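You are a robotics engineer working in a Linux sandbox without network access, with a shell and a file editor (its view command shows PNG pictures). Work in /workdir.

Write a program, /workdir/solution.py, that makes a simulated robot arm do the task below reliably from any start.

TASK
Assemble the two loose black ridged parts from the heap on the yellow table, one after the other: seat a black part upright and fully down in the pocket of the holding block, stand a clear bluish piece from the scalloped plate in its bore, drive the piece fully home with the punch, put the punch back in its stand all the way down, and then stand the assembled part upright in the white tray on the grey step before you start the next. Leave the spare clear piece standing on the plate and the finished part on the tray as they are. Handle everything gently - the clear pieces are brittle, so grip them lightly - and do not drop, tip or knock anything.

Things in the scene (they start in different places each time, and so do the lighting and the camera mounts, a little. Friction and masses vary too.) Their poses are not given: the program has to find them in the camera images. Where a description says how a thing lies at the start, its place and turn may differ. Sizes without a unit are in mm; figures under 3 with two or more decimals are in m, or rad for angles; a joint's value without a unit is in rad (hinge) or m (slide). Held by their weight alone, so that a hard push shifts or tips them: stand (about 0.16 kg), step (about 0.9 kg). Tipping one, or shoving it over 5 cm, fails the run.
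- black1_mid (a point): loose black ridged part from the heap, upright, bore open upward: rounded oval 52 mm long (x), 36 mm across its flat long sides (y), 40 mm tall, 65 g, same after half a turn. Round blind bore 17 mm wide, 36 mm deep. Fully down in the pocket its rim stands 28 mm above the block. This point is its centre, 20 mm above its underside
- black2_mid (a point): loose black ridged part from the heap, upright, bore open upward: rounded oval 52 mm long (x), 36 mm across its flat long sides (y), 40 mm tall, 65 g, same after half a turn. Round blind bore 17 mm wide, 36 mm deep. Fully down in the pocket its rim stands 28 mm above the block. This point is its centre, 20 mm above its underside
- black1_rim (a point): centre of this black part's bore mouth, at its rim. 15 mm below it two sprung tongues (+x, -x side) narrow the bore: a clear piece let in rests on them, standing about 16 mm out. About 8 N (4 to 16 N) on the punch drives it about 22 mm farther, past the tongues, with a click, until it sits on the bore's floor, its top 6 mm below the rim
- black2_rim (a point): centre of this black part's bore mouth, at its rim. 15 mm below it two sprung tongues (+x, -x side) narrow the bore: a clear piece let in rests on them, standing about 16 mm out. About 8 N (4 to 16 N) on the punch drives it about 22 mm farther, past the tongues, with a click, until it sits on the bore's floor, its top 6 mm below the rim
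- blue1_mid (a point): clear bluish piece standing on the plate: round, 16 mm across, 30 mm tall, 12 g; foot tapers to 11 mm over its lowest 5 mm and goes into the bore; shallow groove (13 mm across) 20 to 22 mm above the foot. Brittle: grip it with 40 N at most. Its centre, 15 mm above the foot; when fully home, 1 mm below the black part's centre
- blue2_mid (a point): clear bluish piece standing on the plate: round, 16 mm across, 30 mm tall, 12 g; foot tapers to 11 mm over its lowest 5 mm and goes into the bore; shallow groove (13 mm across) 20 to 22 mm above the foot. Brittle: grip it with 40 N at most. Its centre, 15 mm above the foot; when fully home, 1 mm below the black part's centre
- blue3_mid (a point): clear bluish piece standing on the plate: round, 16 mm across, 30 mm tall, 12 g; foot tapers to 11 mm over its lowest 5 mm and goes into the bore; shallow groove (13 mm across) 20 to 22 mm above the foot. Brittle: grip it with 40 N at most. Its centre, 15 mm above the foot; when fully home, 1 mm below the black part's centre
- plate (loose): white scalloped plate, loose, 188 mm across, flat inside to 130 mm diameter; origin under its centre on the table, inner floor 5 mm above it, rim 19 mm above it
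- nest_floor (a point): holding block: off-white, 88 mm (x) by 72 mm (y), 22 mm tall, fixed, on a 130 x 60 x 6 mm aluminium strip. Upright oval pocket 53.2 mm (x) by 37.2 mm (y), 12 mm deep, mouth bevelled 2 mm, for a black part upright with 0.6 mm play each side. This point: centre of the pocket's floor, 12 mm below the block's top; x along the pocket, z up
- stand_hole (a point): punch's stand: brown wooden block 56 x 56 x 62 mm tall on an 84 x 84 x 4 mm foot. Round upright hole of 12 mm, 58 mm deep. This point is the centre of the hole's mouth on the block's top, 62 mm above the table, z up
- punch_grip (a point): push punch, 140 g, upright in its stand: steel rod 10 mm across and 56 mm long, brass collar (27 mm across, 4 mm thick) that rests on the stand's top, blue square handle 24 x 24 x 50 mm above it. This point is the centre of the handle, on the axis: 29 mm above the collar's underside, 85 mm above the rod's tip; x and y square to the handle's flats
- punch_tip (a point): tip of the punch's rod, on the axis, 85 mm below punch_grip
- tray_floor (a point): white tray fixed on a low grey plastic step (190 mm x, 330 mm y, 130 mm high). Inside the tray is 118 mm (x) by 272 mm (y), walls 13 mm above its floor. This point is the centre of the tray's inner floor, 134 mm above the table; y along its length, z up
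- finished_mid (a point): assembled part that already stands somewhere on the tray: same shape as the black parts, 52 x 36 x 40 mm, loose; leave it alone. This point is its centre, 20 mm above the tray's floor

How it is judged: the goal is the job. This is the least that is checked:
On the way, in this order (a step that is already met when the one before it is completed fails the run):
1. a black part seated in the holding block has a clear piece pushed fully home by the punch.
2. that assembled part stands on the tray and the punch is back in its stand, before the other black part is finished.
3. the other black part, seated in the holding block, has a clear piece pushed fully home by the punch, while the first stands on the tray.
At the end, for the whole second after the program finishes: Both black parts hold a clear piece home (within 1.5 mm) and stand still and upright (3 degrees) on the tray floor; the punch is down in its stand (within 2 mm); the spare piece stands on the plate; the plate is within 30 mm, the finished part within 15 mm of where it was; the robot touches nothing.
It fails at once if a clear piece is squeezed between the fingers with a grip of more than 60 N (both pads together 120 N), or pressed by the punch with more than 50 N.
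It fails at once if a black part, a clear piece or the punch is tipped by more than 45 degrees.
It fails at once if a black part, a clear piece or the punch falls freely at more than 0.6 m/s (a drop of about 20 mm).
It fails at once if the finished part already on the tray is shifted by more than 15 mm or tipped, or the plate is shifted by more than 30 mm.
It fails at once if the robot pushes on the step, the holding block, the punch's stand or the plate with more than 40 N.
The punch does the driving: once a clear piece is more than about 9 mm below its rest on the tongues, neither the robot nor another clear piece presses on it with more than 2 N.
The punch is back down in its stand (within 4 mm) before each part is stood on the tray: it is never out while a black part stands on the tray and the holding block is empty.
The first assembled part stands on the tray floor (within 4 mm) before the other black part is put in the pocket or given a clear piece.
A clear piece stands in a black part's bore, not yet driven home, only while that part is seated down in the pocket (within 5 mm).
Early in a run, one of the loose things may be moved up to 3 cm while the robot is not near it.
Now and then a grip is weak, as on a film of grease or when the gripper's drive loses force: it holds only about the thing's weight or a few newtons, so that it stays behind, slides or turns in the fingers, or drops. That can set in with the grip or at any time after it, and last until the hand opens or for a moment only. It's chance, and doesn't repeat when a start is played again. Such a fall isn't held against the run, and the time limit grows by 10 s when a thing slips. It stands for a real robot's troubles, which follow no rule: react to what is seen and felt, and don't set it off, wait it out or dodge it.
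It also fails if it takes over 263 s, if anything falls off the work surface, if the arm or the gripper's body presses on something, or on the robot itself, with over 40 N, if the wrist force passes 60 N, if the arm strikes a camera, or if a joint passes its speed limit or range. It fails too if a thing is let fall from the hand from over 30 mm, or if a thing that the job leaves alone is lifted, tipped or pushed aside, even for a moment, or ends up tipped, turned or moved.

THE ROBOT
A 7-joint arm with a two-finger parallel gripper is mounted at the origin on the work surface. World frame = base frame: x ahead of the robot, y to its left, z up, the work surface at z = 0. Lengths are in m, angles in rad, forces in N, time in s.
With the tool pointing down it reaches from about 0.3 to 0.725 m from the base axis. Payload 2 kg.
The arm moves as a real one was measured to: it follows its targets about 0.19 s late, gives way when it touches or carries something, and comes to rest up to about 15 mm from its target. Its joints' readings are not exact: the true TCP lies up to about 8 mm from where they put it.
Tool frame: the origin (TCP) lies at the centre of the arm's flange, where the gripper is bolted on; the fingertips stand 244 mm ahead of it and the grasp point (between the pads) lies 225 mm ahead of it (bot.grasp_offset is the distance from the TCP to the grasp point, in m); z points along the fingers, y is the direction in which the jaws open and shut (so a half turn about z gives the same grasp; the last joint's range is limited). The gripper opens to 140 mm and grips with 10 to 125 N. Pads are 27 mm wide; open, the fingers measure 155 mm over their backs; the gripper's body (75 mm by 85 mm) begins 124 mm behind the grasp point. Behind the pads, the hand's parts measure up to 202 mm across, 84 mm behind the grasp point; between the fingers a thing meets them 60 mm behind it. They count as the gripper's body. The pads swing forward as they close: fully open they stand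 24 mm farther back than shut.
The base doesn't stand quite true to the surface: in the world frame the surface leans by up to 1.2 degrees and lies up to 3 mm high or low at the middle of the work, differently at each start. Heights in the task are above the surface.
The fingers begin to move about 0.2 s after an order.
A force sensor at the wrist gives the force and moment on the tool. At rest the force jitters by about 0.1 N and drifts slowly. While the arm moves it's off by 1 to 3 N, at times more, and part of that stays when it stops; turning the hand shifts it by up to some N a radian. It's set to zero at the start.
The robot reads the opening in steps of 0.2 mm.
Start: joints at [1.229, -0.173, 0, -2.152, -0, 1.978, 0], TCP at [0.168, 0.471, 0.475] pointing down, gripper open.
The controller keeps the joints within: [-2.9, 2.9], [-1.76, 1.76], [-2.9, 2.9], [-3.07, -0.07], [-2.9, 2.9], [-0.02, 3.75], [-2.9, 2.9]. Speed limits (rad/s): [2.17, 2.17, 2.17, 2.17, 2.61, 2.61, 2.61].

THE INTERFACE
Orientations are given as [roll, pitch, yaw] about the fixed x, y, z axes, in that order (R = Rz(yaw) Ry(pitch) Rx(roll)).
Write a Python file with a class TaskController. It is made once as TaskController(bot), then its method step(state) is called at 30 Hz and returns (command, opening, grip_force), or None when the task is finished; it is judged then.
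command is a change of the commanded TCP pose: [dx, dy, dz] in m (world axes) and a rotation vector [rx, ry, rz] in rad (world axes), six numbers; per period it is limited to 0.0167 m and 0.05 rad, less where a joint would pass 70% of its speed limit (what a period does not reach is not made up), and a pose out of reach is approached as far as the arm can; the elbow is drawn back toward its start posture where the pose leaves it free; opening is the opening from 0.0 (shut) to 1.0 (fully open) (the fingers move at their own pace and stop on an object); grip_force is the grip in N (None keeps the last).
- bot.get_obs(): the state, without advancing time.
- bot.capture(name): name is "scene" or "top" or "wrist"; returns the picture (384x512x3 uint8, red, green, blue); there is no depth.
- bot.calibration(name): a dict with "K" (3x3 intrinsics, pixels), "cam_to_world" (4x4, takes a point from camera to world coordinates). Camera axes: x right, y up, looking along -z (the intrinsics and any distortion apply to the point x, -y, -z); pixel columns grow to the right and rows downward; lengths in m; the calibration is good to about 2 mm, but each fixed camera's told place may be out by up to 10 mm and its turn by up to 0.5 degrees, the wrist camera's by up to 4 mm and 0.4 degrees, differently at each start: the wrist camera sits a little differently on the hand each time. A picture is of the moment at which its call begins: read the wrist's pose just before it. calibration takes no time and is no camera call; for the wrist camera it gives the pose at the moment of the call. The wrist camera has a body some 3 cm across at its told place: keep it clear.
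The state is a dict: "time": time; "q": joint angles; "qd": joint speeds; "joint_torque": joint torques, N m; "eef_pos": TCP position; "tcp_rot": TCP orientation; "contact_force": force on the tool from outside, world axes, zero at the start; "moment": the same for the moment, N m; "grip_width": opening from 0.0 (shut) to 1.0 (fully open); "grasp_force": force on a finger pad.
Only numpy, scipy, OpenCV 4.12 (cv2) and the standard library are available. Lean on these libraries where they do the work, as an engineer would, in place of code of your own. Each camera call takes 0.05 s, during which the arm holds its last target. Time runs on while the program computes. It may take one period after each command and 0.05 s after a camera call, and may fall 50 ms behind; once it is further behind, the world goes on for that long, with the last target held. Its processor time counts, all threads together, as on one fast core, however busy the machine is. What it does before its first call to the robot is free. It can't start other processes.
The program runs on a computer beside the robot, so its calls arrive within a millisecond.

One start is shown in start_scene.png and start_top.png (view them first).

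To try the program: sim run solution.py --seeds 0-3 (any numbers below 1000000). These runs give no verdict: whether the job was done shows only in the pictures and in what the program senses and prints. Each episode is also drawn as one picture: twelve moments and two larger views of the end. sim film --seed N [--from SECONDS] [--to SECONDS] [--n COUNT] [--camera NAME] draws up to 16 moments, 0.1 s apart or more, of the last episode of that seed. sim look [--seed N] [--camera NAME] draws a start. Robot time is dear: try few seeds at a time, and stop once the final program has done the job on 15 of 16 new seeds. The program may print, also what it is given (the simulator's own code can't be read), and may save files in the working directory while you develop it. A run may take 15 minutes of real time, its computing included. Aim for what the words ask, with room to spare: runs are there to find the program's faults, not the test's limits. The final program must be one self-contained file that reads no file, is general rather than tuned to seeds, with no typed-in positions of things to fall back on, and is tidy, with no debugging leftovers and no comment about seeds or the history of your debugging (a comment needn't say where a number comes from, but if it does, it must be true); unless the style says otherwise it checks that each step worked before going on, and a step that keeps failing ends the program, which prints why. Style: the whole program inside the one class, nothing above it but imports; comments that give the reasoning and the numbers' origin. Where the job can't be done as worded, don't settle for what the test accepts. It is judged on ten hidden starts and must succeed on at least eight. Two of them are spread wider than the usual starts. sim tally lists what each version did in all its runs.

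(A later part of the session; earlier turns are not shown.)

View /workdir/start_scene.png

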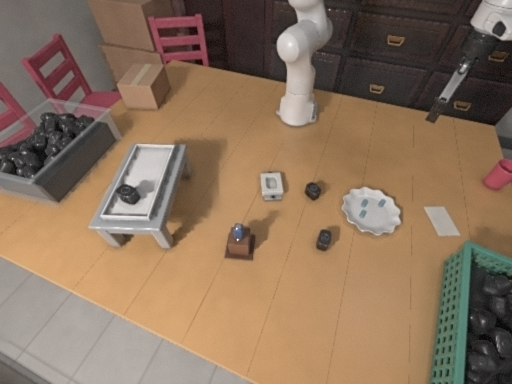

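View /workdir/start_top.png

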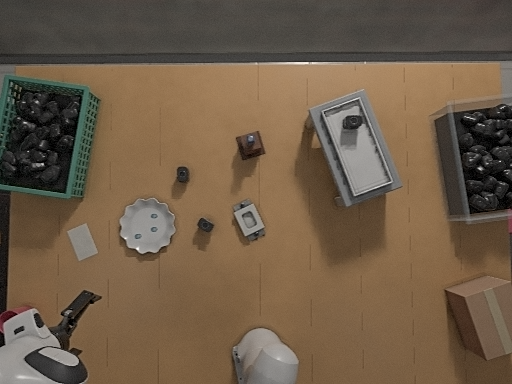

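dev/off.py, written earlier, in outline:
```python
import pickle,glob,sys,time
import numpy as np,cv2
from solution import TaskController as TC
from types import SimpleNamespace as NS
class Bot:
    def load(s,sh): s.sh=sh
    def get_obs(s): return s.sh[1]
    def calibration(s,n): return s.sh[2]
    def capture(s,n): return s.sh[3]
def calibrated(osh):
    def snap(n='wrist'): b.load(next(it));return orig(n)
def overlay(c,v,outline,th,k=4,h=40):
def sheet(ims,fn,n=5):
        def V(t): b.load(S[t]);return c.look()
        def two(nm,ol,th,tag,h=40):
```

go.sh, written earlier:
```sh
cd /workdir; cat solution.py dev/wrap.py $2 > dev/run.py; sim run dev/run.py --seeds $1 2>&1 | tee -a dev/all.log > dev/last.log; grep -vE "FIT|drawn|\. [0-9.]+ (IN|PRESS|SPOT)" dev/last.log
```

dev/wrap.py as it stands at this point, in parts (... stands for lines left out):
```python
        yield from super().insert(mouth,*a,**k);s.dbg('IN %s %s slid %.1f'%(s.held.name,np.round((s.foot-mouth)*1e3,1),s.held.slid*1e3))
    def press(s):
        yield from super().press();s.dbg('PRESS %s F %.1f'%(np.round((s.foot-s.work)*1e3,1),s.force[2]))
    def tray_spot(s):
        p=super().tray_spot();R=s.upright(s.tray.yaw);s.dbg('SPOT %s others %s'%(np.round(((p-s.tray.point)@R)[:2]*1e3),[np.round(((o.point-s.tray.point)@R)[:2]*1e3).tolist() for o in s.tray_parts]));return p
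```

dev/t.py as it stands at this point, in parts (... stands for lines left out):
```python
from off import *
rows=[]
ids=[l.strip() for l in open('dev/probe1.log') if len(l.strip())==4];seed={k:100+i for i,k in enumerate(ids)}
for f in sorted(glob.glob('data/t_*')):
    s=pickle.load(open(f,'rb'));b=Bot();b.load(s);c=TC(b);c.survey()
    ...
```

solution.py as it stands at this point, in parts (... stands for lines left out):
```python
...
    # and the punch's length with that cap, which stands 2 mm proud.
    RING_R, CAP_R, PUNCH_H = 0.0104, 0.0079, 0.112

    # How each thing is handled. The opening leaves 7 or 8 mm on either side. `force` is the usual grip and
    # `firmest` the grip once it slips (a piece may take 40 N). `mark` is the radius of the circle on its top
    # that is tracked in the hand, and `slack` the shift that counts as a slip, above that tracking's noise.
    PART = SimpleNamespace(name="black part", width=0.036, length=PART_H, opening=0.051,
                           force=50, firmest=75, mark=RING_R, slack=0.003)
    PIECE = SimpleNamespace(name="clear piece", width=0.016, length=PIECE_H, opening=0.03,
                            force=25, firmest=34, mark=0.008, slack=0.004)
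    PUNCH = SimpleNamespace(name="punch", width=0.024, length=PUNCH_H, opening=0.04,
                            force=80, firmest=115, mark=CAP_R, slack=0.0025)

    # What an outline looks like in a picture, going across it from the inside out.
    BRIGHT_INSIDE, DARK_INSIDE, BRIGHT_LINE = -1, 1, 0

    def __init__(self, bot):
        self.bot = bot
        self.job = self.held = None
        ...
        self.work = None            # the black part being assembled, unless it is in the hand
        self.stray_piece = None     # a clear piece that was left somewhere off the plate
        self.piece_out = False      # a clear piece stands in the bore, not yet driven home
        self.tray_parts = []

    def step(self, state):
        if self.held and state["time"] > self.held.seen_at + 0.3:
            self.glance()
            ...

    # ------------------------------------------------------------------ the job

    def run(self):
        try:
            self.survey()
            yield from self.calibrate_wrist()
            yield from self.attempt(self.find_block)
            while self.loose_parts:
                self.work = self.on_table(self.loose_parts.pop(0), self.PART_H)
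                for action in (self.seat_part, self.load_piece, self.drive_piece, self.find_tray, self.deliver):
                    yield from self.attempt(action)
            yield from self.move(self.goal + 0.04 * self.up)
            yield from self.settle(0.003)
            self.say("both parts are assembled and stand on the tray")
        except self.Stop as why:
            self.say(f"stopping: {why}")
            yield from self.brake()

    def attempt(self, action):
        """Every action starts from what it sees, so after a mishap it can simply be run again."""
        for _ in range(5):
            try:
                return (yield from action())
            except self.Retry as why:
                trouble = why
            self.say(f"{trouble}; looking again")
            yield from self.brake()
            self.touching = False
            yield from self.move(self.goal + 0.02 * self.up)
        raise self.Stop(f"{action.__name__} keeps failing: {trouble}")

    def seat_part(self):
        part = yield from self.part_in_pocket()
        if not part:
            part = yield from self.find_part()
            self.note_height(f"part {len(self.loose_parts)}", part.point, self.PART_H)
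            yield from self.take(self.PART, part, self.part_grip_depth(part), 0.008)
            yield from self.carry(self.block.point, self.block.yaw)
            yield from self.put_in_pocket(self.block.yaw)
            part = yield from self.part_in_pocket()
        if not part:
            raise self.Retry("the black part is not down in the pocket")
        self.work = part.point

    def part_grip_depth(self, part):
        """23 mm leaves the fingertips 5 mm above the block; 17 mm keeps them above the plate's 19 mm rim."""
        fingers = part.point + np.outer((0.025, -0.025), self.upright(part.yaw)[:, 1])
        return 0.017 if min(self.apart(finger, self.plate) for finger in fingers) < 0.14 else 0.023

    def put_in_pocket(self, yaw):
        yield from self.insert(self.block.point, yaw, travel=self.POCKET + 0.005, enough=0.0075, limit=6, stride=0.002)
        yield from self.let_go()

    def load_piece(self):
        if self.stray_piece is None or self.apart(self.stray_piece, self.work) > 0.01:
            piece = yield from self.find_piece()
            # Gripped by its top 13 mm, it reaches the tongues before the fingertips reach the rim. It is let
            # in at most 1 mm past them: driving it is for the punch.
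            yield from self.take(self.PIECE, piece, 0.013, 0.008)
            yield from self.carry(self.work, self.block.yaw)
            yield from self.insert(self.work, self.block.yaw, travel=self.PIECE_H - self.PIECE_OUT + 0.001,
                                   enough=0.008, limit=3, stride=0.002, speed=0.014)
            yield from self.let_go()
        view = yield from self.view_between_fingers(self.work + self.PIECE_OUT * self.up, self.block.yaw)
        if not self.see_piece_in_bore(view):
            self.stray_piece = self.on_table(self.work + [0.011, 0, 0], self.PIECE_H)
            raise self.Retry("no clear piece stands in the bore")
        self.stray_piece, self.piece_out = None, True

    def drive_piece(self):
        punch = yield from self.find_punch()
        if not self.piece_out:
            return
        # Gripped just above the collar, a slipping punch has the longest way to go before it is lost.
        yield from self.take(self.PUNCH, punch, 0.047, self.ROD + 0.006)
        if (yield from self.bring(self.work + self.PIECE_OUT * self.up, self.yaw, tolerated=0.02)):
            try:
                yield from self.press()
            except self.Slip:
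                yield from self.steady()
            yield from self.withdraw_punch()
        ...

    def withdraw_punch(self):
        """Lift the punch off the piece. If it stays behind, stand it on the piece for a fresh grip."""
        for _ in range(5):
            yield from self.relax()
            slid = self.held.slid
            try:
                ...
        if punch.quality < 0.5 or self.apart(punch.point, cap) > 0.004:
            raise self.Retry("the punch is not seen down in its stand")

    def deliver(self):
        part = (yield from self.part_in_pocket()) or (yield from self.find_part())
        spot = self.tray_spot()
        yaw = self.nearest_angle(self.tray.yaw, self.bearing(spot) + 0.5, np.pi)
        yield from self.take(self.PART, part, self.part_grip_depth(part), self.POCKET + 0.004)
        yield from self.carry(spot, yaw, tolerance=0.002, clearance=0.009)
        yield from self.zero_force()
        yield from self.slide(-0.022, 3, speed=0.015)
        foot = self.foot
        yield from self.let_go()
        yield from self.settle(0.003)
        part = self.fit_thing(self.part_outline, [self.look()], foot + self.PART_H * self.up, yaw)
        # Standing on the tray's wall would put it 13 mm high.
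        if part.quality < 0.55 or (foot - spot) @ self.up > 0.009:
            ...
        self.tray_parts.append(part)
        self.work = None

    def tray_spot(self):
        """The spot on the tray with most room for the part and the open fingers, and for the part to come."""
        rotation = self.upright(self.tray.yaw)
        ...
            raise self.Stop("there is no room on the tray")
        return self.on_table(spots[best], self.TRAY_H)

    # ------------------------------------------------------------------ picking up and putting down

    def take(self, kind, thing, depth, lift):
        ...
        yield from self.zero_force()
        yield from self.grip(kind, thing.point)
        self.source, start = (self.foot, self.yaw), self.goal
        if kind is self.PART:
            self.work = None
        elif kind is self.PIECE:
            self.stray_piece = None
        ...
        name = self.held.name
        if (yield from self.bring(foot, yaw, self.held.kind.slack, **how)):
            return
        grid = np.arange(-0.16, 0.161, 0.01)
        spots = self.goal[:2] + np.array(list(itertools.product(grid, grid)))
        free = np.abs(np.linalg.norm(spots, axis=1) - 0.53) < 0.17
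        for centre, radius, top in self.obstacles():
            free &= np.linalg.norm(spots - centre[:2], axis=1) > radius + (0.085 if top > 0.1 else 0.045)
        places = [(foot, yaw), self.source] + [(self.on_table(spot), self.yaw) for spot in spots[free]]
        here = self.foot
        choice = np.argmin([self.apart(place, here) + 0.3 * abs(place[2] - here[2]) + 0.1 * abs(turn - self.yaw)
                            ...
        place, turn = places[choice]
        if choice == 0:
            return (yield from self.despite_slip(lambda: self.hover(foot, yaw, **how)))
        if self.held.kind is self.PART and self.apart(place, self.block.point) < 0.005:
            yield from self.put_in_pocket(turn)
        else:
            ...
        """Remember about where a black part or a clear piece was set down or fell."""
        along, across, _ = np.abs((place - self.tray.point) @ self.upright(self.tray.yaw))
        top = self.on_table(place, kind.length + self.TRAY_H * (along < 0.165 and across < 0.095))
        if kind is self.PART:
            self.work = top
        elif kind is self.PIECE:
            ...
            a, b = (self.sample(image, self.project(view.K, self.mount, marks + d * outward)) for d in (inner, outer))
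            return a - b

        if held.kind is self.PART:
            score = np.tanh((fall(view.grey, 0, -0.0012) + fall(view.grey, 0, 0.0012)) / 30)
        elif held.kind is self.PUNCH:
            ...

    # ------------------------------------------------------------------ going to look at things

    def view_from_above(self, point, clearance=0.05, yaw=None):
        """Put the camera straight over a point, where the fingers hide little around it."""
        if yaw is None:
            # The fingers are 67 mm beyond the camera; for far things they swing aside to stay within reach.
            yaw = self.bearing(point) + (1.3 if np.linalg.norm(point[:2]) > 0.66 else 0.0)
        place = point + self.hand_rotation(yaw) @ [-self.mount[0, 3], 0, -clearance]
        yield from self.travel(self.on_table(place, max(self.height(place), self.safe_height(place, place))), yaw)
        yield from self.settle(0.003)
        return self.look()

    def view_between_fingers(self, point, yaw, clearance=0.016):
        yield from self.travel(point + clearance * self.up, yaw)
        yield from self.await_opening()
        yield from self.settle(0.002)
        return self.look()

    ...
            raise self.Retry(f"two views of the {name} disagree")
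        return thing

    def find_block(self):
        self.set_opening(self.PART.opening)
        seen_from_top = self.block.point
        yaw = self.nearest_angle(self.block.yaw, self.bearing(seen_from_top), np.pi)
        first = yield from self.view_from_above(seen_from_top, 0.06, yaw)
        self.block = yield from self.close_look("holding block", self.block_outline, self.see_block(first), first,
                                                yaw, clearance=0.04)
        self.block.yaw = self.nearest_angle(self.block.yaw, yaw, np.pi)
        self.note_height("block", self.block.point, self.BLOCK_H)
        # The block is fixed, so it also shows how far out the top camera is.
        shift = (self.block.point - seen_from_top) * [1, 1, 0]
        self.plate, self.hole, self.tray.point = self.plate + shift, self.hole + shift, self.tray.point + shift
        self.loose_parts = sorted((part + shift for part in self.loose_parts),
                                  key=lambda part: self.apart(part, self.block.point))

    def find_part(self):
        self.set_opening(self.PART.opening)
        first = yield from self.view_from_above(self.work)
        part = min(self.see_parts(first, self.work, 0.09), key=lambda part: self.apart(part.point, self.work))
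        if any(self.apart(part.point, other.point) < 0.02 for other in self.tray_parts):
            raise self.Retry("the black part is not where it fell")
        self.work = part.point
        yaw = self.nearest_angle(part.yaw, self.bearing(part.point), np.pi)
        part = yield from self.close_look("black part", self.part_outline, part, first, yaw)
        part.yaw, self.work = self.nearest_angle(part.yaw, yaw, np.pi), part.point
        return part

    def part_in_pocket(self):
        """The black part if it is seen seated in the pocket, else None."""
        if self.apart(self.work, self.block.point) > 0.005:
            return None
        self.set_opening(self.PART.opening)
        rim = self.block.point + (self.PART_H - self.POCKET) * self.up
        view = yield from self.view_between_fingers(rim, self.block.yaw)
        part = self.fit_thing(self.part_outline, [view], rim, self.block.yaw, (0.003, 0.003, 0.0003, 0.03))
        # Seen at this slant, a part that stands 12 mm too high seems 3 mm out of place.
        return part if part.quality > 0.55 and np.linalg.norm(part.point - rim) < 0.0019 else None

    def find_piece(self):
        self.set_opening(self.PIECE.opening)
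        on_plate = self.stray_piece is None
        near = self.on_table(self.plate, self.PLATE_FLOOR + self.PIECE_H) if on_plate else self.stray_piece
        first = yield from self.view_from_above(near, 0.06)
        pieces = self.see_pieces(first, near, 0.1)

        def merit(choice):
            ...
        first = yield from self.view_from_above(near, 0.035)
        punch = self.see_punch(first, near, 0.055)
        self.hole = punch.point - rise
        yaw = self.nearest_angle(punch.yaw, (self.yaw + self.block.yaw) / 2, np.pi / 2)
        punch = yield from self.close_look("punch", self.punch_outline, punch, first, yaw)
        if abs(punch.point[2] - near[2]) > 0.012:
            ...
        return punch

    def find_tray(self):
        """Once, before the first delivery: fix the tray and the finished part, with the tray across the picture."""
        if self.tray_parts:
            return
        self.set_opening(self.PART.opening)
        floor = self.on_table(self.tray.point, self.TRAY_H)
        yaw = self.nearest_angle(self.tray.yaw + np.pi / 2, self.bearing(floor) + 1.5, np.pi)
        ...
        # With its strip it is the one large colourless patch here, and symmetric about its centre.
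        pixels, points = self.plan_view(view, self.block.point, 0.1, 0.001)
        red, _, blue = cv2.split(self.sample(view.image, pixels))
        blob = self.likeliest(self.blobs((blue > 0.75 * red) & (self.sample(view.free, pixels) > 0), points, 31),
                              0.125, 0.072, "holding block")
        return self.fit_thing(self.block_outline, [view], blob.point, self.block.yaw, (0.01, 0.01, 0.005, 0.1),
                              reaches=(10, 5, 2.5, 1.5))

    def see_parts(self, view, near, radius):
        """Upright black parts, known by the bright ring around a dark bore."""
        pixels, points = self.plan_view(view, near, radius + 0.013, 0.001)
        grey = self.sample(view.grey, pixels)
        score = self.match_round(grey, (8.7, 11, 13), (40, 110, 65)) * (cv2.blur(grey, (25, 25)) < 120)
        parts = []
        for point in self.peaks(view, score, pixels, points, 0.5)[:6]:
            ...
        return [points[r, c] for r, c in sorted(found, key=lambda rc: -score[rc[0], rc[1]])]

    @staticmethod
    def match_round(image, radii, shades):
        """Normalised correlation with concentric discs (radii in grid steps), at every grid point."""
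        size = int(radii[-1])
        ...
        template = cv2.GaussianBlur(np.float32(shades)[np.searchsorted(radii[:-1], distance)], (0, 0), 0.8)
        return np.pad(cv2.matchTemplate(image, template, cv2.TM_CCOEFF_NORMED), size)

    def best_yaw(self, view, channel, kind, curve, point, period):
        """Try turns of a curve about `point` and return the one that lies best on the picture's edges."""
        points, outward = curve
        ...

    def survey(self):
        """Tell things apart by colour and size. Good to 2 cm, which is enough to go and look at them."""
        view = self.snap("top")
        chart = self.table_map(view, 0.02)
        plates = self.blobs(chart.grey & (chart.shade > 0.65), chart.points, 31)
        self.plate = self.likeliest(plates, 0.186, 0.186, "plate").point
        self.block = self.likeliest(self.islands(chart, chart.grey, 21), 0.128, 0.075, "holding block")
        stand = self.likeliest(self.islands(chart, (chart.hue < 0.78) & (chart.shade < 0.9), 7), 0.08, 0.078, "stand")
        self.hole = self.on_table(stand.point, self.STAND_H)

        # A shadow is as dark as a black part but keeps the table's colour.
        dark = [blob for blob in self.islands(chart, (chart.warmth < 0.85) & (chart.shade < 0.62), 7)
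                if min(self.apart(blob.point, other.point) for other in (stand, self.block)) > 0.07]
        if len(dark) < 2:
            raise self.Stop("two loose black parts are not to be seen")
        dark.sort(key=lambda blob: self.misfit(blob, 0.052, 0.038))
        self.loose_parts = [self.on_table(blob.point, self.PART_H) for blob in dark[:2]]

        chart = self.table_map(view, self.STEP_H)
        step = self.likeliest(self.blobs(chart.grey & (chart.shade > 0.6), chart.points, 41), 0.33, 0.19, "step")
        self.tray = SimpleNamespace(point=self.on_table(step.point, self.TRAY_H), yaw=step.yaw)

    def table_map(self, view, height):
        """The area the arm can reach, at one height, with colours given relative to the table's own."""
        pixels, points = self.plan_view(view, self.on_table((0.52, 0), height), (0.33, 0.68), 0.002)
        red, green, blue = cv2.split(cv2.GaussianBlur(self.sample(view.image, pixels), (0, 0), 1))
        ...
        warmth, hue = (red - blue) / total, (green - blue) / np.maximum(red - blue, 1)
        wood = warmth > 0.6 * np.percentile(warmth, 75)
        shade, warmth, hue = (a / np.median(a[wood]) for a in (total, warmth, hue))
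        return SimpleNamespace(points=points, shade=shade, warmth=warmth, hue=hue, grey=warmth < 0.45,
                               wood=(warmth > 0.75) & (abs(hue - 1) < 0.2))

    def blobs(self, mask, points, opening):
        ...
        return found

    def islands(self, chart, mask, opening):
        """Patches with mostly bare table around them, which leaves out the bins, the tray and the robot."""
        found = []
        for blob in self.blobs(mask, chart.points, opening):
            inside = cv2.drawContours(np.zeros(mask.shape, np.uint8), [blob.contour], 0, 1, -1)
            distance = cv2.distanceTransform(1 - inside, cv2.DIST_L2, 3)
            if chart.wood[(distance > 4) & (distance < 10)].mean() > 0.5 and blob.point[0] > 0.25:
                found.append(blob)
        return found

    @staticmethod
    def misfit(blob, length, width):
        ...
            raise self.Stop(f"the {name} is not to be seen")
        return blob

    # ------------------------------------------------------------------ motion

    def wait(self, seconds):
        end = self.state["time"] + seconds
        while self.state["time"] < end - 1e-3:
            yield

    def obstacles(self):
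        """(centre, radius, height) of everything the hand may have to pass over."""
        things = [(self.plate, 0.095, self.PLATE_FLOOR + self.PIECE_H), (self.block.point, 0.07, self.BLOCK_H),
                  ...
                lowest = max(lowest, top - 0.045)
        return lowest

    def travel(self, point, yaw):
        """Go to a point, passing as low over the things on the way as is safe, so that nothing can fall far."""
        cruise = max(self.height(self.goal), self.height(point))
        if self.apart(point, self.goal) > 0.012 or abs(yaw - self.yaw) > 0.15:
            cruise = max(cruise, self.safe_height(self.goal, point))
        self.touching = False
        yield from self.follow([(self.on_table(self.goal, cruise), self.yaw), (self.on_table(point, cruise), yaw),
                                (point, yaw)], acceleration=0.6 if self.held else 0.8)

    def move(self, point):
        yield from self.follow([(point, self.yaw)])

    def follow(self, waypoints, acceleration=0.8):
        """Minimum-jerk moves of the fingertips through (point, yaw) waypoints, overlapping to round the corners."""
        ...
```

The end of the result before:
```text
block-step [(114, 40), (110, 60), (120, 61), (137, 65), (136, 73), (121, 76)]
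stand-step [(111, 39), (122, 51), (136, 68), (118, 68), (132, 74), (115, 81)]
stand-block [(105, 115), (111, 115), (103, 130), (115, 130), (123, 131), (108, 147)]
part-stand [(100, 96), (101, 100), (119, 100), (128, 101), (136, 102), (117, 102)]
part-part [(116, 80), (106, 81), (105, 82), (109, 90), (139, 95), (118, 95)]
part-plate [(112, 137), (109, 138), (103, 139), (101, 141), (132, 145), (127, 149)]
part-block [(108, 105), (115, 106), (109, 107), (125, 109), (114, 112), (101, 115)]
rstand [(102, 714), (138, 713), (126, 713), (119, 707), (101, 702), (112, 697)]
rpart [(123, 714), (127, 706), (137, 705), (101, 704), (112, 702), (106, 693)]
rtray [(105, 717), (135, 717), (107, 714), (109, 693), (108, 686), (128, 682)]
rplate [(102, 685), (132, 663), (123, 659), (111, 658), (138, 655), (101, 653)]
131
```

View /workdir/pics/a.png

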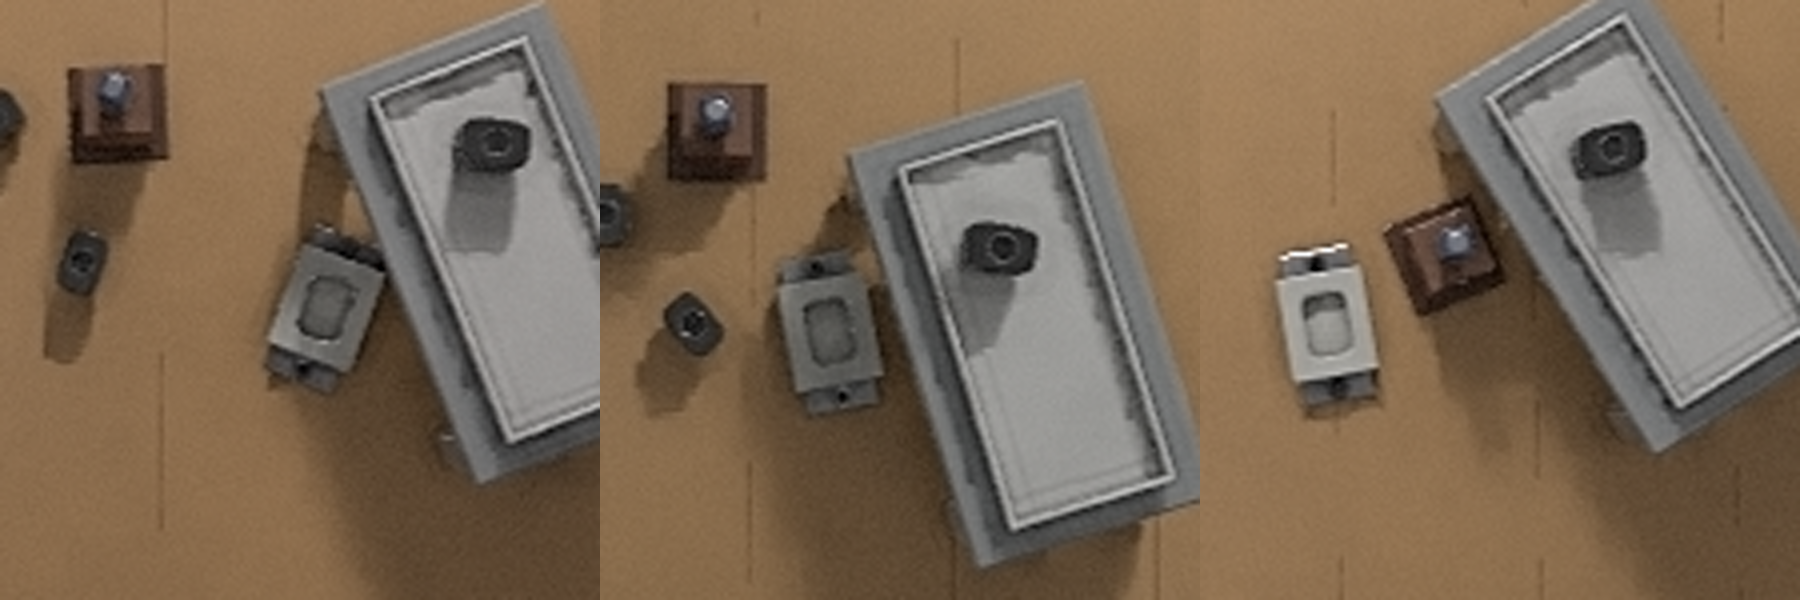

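```bash
cd /workdir; cp solution.py dev/v3_solution.py; python3 - <<'E'
s=open('solution.py').read()
def between(a,b,new):
    global s
    i=s.index(a);j=s.index(b,i) if b else len(s);s=s[:i]+new+s[j:]
def rep(a,b,n=1):
    global s
    assert s.count(a)>=1,a
    s=s.replace(a,b)
between("    # How each thing is handled.","    # What an outline looks like",'''    # How each thing is handled. The opening leaves 7 or 8 mm on either side. `force` is the usual grip and
    # `firmest` the grip once it slips (a piece may take 40 N). `mark` is the radius of the circle on its top
    # that is tracked in the hand, and `slack` the shift that counts as a slip, above that tracking's noise.
    PIECE = SimpleNamespace(name="clear piece", width=0.016, length=PIECE_H, radius=0.008, opening=0.03,
                            force=25, firmest=34, mark=0.008, slack=0.004)
    PUNCH = SimpleNamespace(name="punch", width=0.024, length=PUNCH_H, radius=0.014, opening=0.04,
                            force=80, firmest=115, mark=CAP_R, slack=0.0025)
    # A black part is taken by its flat sides, or by its ends (the hand turned by `twist`) where that is tight.
    BY_SIDES = SimpleNamespace(name="black part", width=0.036, length=PART_H, radius=0.026, opening=0.051,
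                               force=50, firmest=75, mark=RING_R, slack=0.003, twist=0.0)
    BY_ENDS = SimpleNamespace(**{**vars(BY_SIDES), "width": 0.052, "opening": 0.066, "twist": np.pi / 2})
    PARTS = (BY_SIDES, BY_ENDS)

''')
rep("        self.tray_parts = []\n\n    def step","        self.tray_parts = []        # what stands on the tray, once it has been looked at\n        self.retries = 0\n\n    def step")
between("    def run(self):","    def attempt",'''    def run(self):
        try:
            self.survey()
            yield from self.calibrate_wrist()
            if min(self.gap(self.step_box(), point[:2]) for point in (self.block.point, self.hole)) < 0.1:
                # The hand will work close beside the step, so the top camera's estimate will not do.
                yield from self.attempt(self.find_tray)
            yield from self.attempt(self.find_block)
            for first in (True, False):
                self.work = self.on_table(self.loose_parts.pop(0), self.PART_H)
                yield from self.attempt(self.seat_part)
                yield from self.attempt(self.load_piece)
                yield from self.attempt(self.drive_piece)
                if first:
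                    yield from self.attempt(self.find_tray)
                yield from self.attempt(self.deliver)
            yield from self.move(self.goal + 0.04 * self.up)
            yield from self.settle(0.003)
            self.say("both parts are assembled and stand on the tray")
        except self.Stop as why:
            self.say(f"stopping: {why}")
            yield from self.brake()

''')
rep("        for _ in range(5):\n            try:\n                return (yield from action())","        for self.retries in range(5):\n            try:\n                return (yield from action())")
between("    def seat_part(self):","    def load_piece",'''    def seat_part(self):
        part = yield from self.part_in_pocket()
        if not part:
            part = yield from self.find_part()
            self.note_height(f"part {len(self.loose_parts)}", part.point, self.PART_H)
            kind = yield from self.take_part(part, 0.008, [SimpleNamespace(point=self.seat, yaw=self.block.yaw)])
            yaw = self.jaw_yaw(kind, self.block)
            yield from self.carry(self.block.point, yaw)
            yield from self.put_in_pocket(yaw)
            part = yield from self.part_in_pocket()
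        if not part:
            raise self.Retry("the black part is not down in the pocket")
        self.work = part.point

    def take_part(self, part, lift, later=()):
        """Pick a black part up with the first grip that leaves room, here and at the `later` places.

        23 mm deep leaves the fingertips 5 mm above the block; 17 mm keeps them above the plate's 19 mm rim.
        """
        def room(grip):
            kind, depth = grip
            return min(self.room(place.point - depth * self.up, [self.jaw_yaw(kind, place)], kind.opening)[0]
                       for place in (part, *later))

        kind, depth = max(itertools.product(self.PARTS, (0.023, 0.017)), key=room)
        if room((kind, depth)) < 0:
            raise self.Stop("there is no room for the hand around the black part")
        self.set_opening(kind.opening)
        yaw = self.jaw_yaw(kind, part)
        yield from self.travel(part.point + 0.016 * self.up, yaw)
        yield from self.await_opening()
        yield from self.take(kind, SimpleNamespace(point=part.point, yaw=yaw), depth, lift)
        return kind

    def jaw_yaw(self, kind, part):
        """Of the two turns that give this grip, the one that keeps the last joint nearer mid-range."""
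        return self.nearest_angle(part.yaw + kind.twist, self.bearing(part.point) + 0.3 * kind.twist, np.pi)

    @property
    def seat(self):
        """Where the rim of a seated black part is."""
        return self.block.point + (self.PART_H - self.POCKET) * self.up

    def put_in_pocket(self, yaw):
        yield from self.insert(self.block.point, yaw, travel=self.POCKET + 0.005, enough=0.0075, limit=6, stride=0.002)
        yield from self.let_go()

''')
rep('''    def load_piece(self):
''','''    def load_piece(self):
        yaw = self.roomy_yaw(self.work, self.PIECE.opening, self.block.yaw)
''')
rep("yield from self.carry(self.work, self.block.yaw)\n            yield from self.insert(self.work, self.block.yaw, travel","yield from self.carry(self.work, yaw)\n            yield from self.insert(self.work, yaw, travel")
rep("view_between_fingers(self.work + self.PIECE_OUT * self.up, self.block.yaw)","view_between_fingers(self.work + self.PIECE_OUT * self.up, yaw)")
between("    def deliver(self):","        yield from self.carry(spot",'''    def deliver(self):
        part = (yield from self.part_in_pocket()) or (yield from self.find_part())
        spots = [self.tray_spot(kind) for kind in self.PARTS]
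        kind = yield from self.take_part(part, self.POCKET + 0.004)
        spot = spots[self.PARTS.index(kind)]
        yaw = self.nearest_angle(self.tray.yaw, self.bearing(spot) + 0.5, np.pi)
''')
rep("[self.look()], foot + self.PART_H * self.up, yaw)","[self.look()], foot + self.PART_H * self.up, yaw - kind.twist)")
between("    def tray_spot(self):","    # ------------------------------------------------------------------ picking up",'''    def tray_spot(self, kind):
        """The spot on the tray with most room for the part and the open fingers, and for the part to come.

        The jaws open across the tray, so a part held by its ends will stand crosswise.
        """
        rotation, own_yaw = self.upright(self.tray.yaw), self.tray.yaw - kind.twist
        local = np.array(list(itertools.product(np.linspace(-0.104, 0.104, 53), (-0.016, 0, 0.016), (0,))))
        spots = self.tray.point + local @ rotation.T

        def extent(directions, yaw):
            """How far the oval reaches from its centre in these directions."""
            return (((np.abs(directions @ self.upright(yaw)) * [0.026, 0.018, 0]) ** (4 / 3)).sum(-1)) ** 0.75

        def gaps(offsets, yaw):
            distance = np.linalg.norm(offsets[..., :2], axis=-1) + 1e-9
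            directions = offsets / distance[..., None]
            pads = np.abs(directions @ rotation) @ [0.0135, kind.opening / 2 + 0.0075, 0]
            return distance - np.maximum(extent(directions, own_yaw), pads) - extent(directions, yaw)

        # The tray's ends are 136 mm from its centre and, unlike a neighbour, come to no harm from a touch.
        # At the tray's height the arm is nearly stretched out 0.765 m from its base.
        room = np.min([0.03 - 0.2 * np.abs(local[:, 1]), 2 * (0.11 - np.abs(local[:, 0])),
                       0.765 - np.linalg.norm(spots[:, :2], axis=1)]
                      + [gaps(spots - part.point, part.yaw) for part in self.tray_parts], axis=0)
        if self.loose_parts:
            room = np.minimum(room, np.minimum(gaps(spots[:, None] - spots, own_yaw), room).max(1))
        best = (room - 0.01 * np.linalg.norm(spots - self.block.point, axis=1)).argmax()
        if room[best] < 0.002:
            raise self.Stop("there is no room on the tray")
        return self.on_table(spots[best], self.TRAY_H)

''')
rep('''        spots = [self.tray_spot(kind) for kind in self.PARTS]
        kind = yield from self.take_part(part, self.POCKET + 0.004)
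        spot = spots[self.PARTS.index(kind)]
''','''        kind = yield from self.take_part(part, self.POCKET + 0.004)
        spot = self.tray_spot(kind)
''')
rep("        if kind is self.PART:\n","        if kind in self.PARTS:\n")
rep("self.held.kind is self.PART and","self.held.kind in self.PARTS and")
rep("if held.kind is self.PART:","if held.kind in self.PARTS:")
between("        grid = np.arange(-0.16, 0.161, 0.01)","        places = [(foot, yaw), self.source]",'''        grid = np.arange(-0.16, 0.161, 0.02)
        spots = self.goal[:2] + np.array(list(itertools.product(grid, grid)))
        needed = self.safe_heights(spots, np.full(len(spots), self.yaw), self.held.kind.opening)
        free = (needed < self.held.foot[2]) & (np.abs(np.linalg.norm(spots, axis=1) - 0.53) < 0.17)
''')
between("    def view_from_above","    def view_between_fingers",'''    def view_from_above(self, point, clearance=0.05, yaw=None):
        """Put the camera straight over a point, where the fingers hide little around it."""
        if yaw is None:
            # The fingers are 67 mm beyond the camera; for far things they swing aside to stay within reach.
            yaw = self.bearing(point) + (1.3 if np.linalg.norm(point[:2]) > 0.66 else 0.0)
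        # What glare or shadow spoilt in one picture may show in a slightly different one.
        place = point + self.hand_rotation(yaw) @ [-self.mount[0, 3], 0.012 * self.retries * (-1) ** self.retries,
                                                   -clearance]
        height = max(self.height(place), self.safe_heights([place], [yaw], self.opening * self.STROKE)[0])
        yield from self.travel(self.on_table(place, height), yaw)
        yield from self.settle(0.003)
        return self.look()

''')
between("    def find_block(self):","    def find_piece",'''    def find_block(self):
        self.set_opening(self.BY_SIDES.opening)
        seen_from_top = self.block.point
        along = self.nearest_angle(self.block.yaw, self.bearing(seen_from_top), np.pi)
        yaw = self.roomy_yaw(seen_from_top + 0.04 * self.up, self.BY_SIDES.opening, along)
        first = yield from self.view_from_above(seen_from_top, 0.06, yaw)
        self.block = yield from self.close_look("holding block", self.block_outline, self.see_block(first), first,
                                                yaw, clearance=0.04)
        self.block.yaw = self.nearest_angle(self.block.yaw, along, np.pi)
        self.note_height("block", self.block.point, self.BLOCK_H)
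        # The block is fixed, so it also shows how far out the top camera is.
        shift = (self.block.point - seen_from_top) * [1, 1, 0]
        self.plate, self.hole = self.plate + shift, self.hole + shift
        if not self.tray_parts:
            self.tray.point = self.tray.point + shift
        self.loose_parts = sorted((part + shift for part in self.loose_parts),
                                  key=lambda part: self.apart(part, self.block.point))

    def find_part(self):
        self.set_opening(self.BY_SIDES.opening)
        first = yield from self.view_from_above(self.work)
        part, *others = sorted(self.see_parts(first, self.work, 0.09), key=lambda p: self.apart(p.point, self.work))
        if any(self.apart(part.point, other.point) < 0.02 for other in self.tray_parts):
            raise self.Retry("the black part is not where it fell")
        if others and self.loose_parts and self.apart(others[0].point, self.loose_parts[0]) < 0.05:
            self.loose_parts[0] = others[0].point
        self.work = part.point
        yaw = self.roomy_yaw(part.point + 0.016 * self.up, self.BY_SIDES.opening, self.jaw_yaw(self.BY_SIDES, part))
        part = yield from self.close_look("black part", self.part_outline, part, first, yaw)
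        self.work = part.point
        return part

    def part_in_pocket(self):
        """The black part if it is seen seated in the pocket, else None."""
        if self.apart(self.work, self.block.point) > 0.005:
            return None
        self.set_opening(self.BY_SIDES.opening)
        yaw = self.roomy_yaw(self.seat - 0.023 * self.up, self.BY_SIDES.opening, self.block.yaw, np.pi / 2)
        view = yield from self.view_between_fingers(self.seat, yaw)
        part = self.fit_thing(self.part_outline, [view], self.seat, self.block.yaw, (0.003, 0.003, 0.0003, 0.03))
        # Seen at this slant, a part that stands 12 mm too high seems 3 mm out of place.
        return part if part.quality > 0.55 and np.linalg.norm(part.point - self.seat) < 0.0019 else None

''')
rep("yaw = self.nearest_angle(punch.yaw, (self.yaw + self.block.yaw) / 2, np.pi / 2)","""yaw = self.roomy_yaw(punch.point - 0.047 * self.up, self.PUNCH.opening,
                             self.nearest_angle(punch.yaw, (self.yaw + self.block.yaw) / 2, np.pi / 2), np.pi / 2)""")
rep('''        """Once, before the first delivery: fix the tray and the finished part, with the tray across the picture."""
        if self.tray_parts:
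            return
        self.set_opening(self.PART.opening)''','''        """Fix the tray and the finished part on it, with the tray lying across the picture."""
        self.set_opening(self.BY_SIDES.opening)''')
rep('''        blob = self.likeliest(self.blobs((blue > 0.75 * red) & (self.sample(view.free, pixels) > 0), points, 31),
                              0.125, 0.072, "holding block")''','''        mask = (blue > 0.75 * red) & (self.sample(view.free, pixels) > 0) & ~self.hidden_by_step(view, pixels)
        blob = self.likeliest(self.blobs(mask, points, 31), 0.125, 0.072, "holding block")''')
rep("known by the bright ring around a dark bore.","known by the bright ring around the bore; the bore itself may be dark or glint.")
rep("self.match_round(grey, (8.7, 11, 13), (40, 110, 65))","self.match_round(grey, (9.2, 11.4, 15), (55, 110, 65), 7)")
between("    def match_round","    def best_yaw",'''    def match_round(image, radii, shades, ignored=0):
        """Normalised correlation with concentric discs, outside an `ignored` core; radii are in grid steps."""
        size = int(radii[-1])
        distance = np.hypot(*np.mgrid[-size:size + 1, -size:size + 1])
        template = cv2.GaussianBlur(np.float32(shades)[np.searchsorted(radii[:-1], distance)], (0, 0), 0.8)
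        mask = np.float32((distance >= ignored) & (distance <= size))
        score = cv2.matchTemplate(image, template, cv2.TM_CCOEFF_NORMED, mask=mask)
        return np.pad(np.nan_to_num(score, posinf=0, neginf=0), size)

''')
between("        view = self.snap(\"top\")\n        chart = self.table_map(view, 0.02)","        stand = self.likeliest",'''        view = self.snap("top")
        chart = self.table_map(view, self.STEP_H)
        step = self.likeliest(self.blobs(chart.grey & (chart.shade > 0.6), chart.points, 41), 0.33, 0.19, "step")
        self.tray = SimpleNamespace(point=self.on_table(step.point, self.TRAY_H), yaw=step.yaw)

        # The rest may stand right beside the step, so it is painted out as if it were bare table.
        chart = self.table_map(view, 0.02)
        hidden = self.hidden_by_step(view, chart.pixels)
        chart.shade[hidden] = chart.warmth[hidden] = chart.hue[hidden] = 1
        chart.grey[hidden], chart.wood[hidden] = False, True
        plates = self.blobs(chart.grey & (chart.shade > 0.65), chart.points, 31)
        self.plate = self.likeliest(plates, 0.186, 0.186, "plate").point
        # A sheet of paper is about as large as the block on its strip, but of one even shade.
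        self.block = self.likeliest([blob for blob in self.islands(chart, chart.grey, 21) if blob.unevenness > 0.08],
                                    0.128, 0.075, "holding block")
''')
between("\n        chart = self.table_map(view, self.STEP_H)\n        step = self.likeliest(self.blobs(chart.grey & (chart.shade > 0.6), chart.points, 41), 0.33, 0.19, \"step\")\n        self.tray = SimpleNamespace(point=self.on_table(step.point, self.TRAY_H), yaw=step.yaw)\n\n    def table_map","    def table_map",'''
    def hidden_by_step(self, view, pixels):
        """Which of these pixels the step, or the floor beneath it, takes up."""
        corners = np.array(list(itertools.product((-0.167, 0.167), (-0.097, 0.097), (-self.TRAY_H, 0))))
        outline = self.project(view.K, view.pose, self.tray.point + corners @ self.upright(self.tray.yaw).T)
        mask = cv2.fillConvexPoly(np.zeros(view.grey.shape, np.uint8), cv2.convexHull(np.int32(outline.round())), 1)
        return self.sample(mask, pixels) > 0

''')
rep("return SimpleNamespace(points=points, shade=shade, warmth=warmth, hue=hue, grey=warmth < 0.45,\n                               wood=","return SimpleNamespace(pixels=pixels, points=points, shade=shade, warmth=warmth, hue=hue,\n                               grey=warmth < 0.45, wood=")
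rep('''> 0.5 and blob.point[0] > 0.25:
''','''> 0.5 and blob.point[0] > 0.25:
                shades = chart.shade[cv2.erode(inside, np.ones((5, 5), np.uint8)) > 0]
                blob.unevenness = shades.std() / shades.mean() if len(shades) else 0.0
''')
rep("leaves out the bins, the tray and the robot","leaves out the bins and the robot")
between("    def obstacles(self):","    def move(self",'''    def travel(self, point, yaw):
        """Go to a point, passing as low over the things on the way as is safe, so that nothing can fall far."""
        cruise = max(self.height(self.goal), self.height(point))
        if self.apart(point, self.goal) > 0.012 or abs(yaw - self.yaw) > 0.15:
            width = max(self.width, self.opening * self.STROKE)
            cruise = max(cruise, *self.safe_heights(np.linspace(self.goal, point, 40), np.linspace(self.yaw, yaw, 40),
                                                    width))
        self.touching = False
        yield from self.follow([(self.on_table(self.goal, cruise), self.yaw), (self.on_table(point, cruise), yaw),
                                (point, yaw)], acceleration=0.6 if self.held else 0.8)

''')
rep("    # ------------------------------------------------------------------ motion\n",'''    # ------------------------------------------------------------------ keeping clear of things

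    @staticmethod
    def box(centre, top, radius=0.0, half=(0, 0), yaw=0.0, margin=0.015):
        """An obstacle: a rectangle grown by `radius`, `top` high, to be passed at `margin`."""
        return SimpleNamespace(centre=centre[:2], top=top, radius=radius, half=half, yaw=yaw, margin=margin)

    def step_box(self):
        return self.box(self.tray.point, self.STEP_H, half=(0.165, 0.095), yaw=self.tray.yaw)

    def obstacles(self):
        # Until the finished part has been seen, it may stand anywhere on the tray.
        tray_top = self.TRAY_H + (self.TRAY_WALL if self.tray_parts else self.PART_H)
        # A loose thing may have been moved 3 cm since it was seen, which its margin or radius allows for.
        boxes = [self.step_box(), self.box(self.tray.point, tray_top, half=(0.14, 0.063), yaw=self.tray.yaw),
                 self.box(self.block.point, self.BLOCK_H, half=(0.06, 0.036), yaw=self.block.yaw),
                 self.box(self.plate, 0.019, 0.125), self.box(self.plate, self.PLATE_FLOOR + self.PIECE_H, 0.08),
                 self.box(self.hole, self.STAND_H, 0.04, margin=0.035)]
        boxes += [self.box(part, self.PART_H, 0.027, margin=0.04) for part in self.loose_parts]
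        boxes += [self.box(part.point, self.TRAY_H + self.PART_H, 0.027, margin=0.025) for part in self.tray_parts]
        if not (self.held and self.held.kind is self.PUNCH):
            boxes.append(self.box(self.hole, self.STAND_H + self.PUNCH_H - self.ROD, 0.017, margin=0.035))
        if self.work is not None:
            top = self.height(self.work) + self.PIECE_OUT * self.piece_out
            boxes.append(self.box(self.work, top, 0.027, margin=0.04))
        if self.stray_piece is not None:
            boxes.append(self.box(self.stray_piece, self.height(self.stray_piece), 0.008, margin=0.04))
        return boxes

    def gap(self, box, points):
        local = (points - box.centre) @ self.turn([0, 0, box.yaw])[:2, :2]
        beyond = np.abs(local) - box.half
        return np.linalg.norm(np.maximum(beyond, 0), axis=-1) + np.minimum(beyond.max(-1), 0) - box.radius

    def hand_shape(self, places, yaws, width):
        """Points around the hand and what it holds: their x and y at each place, and heights above the tips.

        The links stand 32 mm beyond the pads' faces (the stated 202 mm at an opening of 140 mm), from 68 mm
        up, and widen to the 67 mm of a Robotiq 2F-140's knuckles.
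        """
        links = width / 2 + 0.032
        slices = [(0.0, 0.0135, width / 2 + 0.0075), (0.055, 0.022, width / 2 + 0.012), (0.143, 0.043, 0.043)]
        slices += [(height, 0.016, np.interp(height, (0.068, 0.155), (links, max(links, 0.067))))
                   for height in (0.068, 0.085, 0.1, 0.115, 0.13)]
        if self.held:
            slices.append((-self.held.foot[2], self.held.kind.radius, self.held.kind.radius))
        x, y, heights = np.array([(side * a, y, height) for height, a, b in slices
                                  for side in (1, -1) for y in np.linspace(-b, b, 7)]).T
        cos, sin = np.cos(yaws)[:, None], np.sin(yaws)[:, None]
        return np.array(places)[:, None, :2] + np.dstack([cos * x - sin * y, sin * x + cos * y]), heights

    def safe_heights(self, places, yaws, width):
        """How high the fingertips must be at each place to clear everything by 12 mm."""
        points, heights = self.hand_shape(places, yaws, width)
        return np.max([np.where(self.gap(box, points) < box.margin, box.top + 0.012 - heights, 0).max(1)
                       for box in self.obstacles()], axis=0)

    def room(self, place, yaws, width):
        """For each yaw, the gap between the hand at `place` and its surroundings; 12 mm counts as plenty."""
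        points, heights = self.hand_shape([place] * len(yaws), yaws, width)
        room = np.full(len(yaws), 0.012)
        for box in self.obstacles():
            low = self.height(place) + heights < box.top + 0.002
            if low.any() and self.apart(box.centre, place) > 0.02:
                room = np.minimum(room, self.gap(box, points[:, low]).min(1))
        return room

    def roomy_yaw(self, place, width, preferred, pitch=np.pi / 12):
        """The yaw nearest to the preferred one, in steps of `pitch`, that leaves the hand room at `place`."""
        yaws = preferred + pitch * np.arange(-12, 13)
        yaws = yaws[np.abs(yaws - self.bearing(place)) < 2.2]
        return yaws[(self.room(place, yaws, width) - 1e-4 * np.abs(yaws - preferred - 0.1)).argmax()]

    # ------------------------------------------------------------------ motion
''')
open('solution.py','w').write(s)
w=open('dev/wrap.py').read().replace("def tray_spot(s):","def tray_spot(s,k):").replace("super().tray_spot()","super().tray_spot(k)")
w+='''    def take(s,kind,thing,depth,lift):
        s.dbg('TAKE %s w %.0f depth %.0f yaw %.2f room %.0f'%(kind.name,kind.width*1e3,depth*1e3,thing.yaw,s.room(thing.point-depth*s.up,[thing.yaw],kind.opening)[0]*1e3));yield from super().take(kind,thing,depth,lift)
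'''
open('dev/wrap.py','w').write(w)
E
sed -i 's/(IN|PRESS|SPOT)/(IN|PRESS|SPOT|TAKE)/' dev/go.sh; grep -n "self.PART\b" solution.py; awk 'length>120' solution.py
cat > dev/t.py <<'E'
from off import *
import importlib.util
sp=importlib.util.spec_from_file_location('old','dev/v3_solution.py');old=importlib.util.module_from_spec(sp);sp.loader.exec_module(old)
ids=[l.strip() for l in open('dev/probe1.log') if len(l.strip())==4];seed={k:100+i for i,k in enumerate(ids)};U=[]
for f in sorted(glob.glob('data/t_*')):
    s=pickle.load(open(f,'rb'));b=Bot();b.load(s);c=TC(b);c.survey();o=old.TaskController(b);o.survey()
    d=[c.apart(c.block.point,o.block.point),c.apart(c.hole,o.hole),c.apart(c.plate,o.plate),max(min(c.apart(p,q) for q in o.loose_parts) for p in c.loose_parts)]
    U.append(c.block.unevenness);c.tray_parts=[NS(point=c.tray.point,yaw=0)]
    rooms=[c.room(c.seat-.023*c.up,[c.jaw_yaw(k,c.block)],k.opening)[0]*1e3 for k in c.PARTS]
    if max(d)>.002 or rooms[0]<12: print(seed[f[7:11]],np.array(d)*1e3,'gap %.0f'%(c.gap(c.step_box(),c.block.point[:2])*1e3),np.array(rooms))
print(min(U));ch=c.table_map(c.snap('top'),.02);print([(round(x.length,3),round(x.unevenness,3)) for x in c.islands(ch,ch.grey,21)])
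sc=[]
for i in('5621','0b5c','b902','2e8b','2c2f','0aa4','0bfa','9f57','9572','adb4','312a','4682'):
    log,shots,said=load(i);c,b=calibrated([s for s in shots if 'calibrate' in s[0]])
    for s in shots:
        if 'from_above' in s[0] and('find_tray' in s[0] or 'find_part' in s[0]):
            b.load(s);c.level,c.table=s[4]['level'],s[4]['table'];v=c.look();tr='tray' in s[0];near=c.on_table(v.pose[:3,3],.174 if tr else .04)
            t=time.time();ps=c.see_parts(v,near,.13 if tr else .09);t=time.time()-t
            px,pts=c.plan_view(v,ps[0].point,.02,.001);sc.append((c.match_round(c.sample(v.grey,px),(9.2,11.4,15),(55,110,65),7).max(),ps[0].quality,len(ps),t))
print(np.array(sc).min(0),np.array(sc).max(0),len(sc))
E
timeout 600 python3 dev/t.py
```

```text
120 [0. 0. 0. 0.] gap 61 [-1.65 12.  ]
136 [0. 0. 0. 0.] gap 73 [11.28 12.  ]
131 [738.84   0.     0.     0.  ] gap 43 [-12.73 -12.78]
114 [1.18 0.   0.   0.  ] gap 41 [-20.6  12. ]
137 [0. 0. 0. 0.] gap 66 [ 2.49 12.  ]
110 [0. 0. 0. 0.] gap 60 [-2.42 12.  ]
0.17565586
[(np.float64(0.348), np.float32(0.493)), (np.float64(0.112), np.float32(0.012)), (np.float64(0.184), np.float32(0.101)), (np.float64(0.13), np.float32(0.219)), (np.float64(0.365), np.float32(0.221))]
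[0.67 0.73 1.   0.02] [0.88 1.   1.   0.04] 33
```

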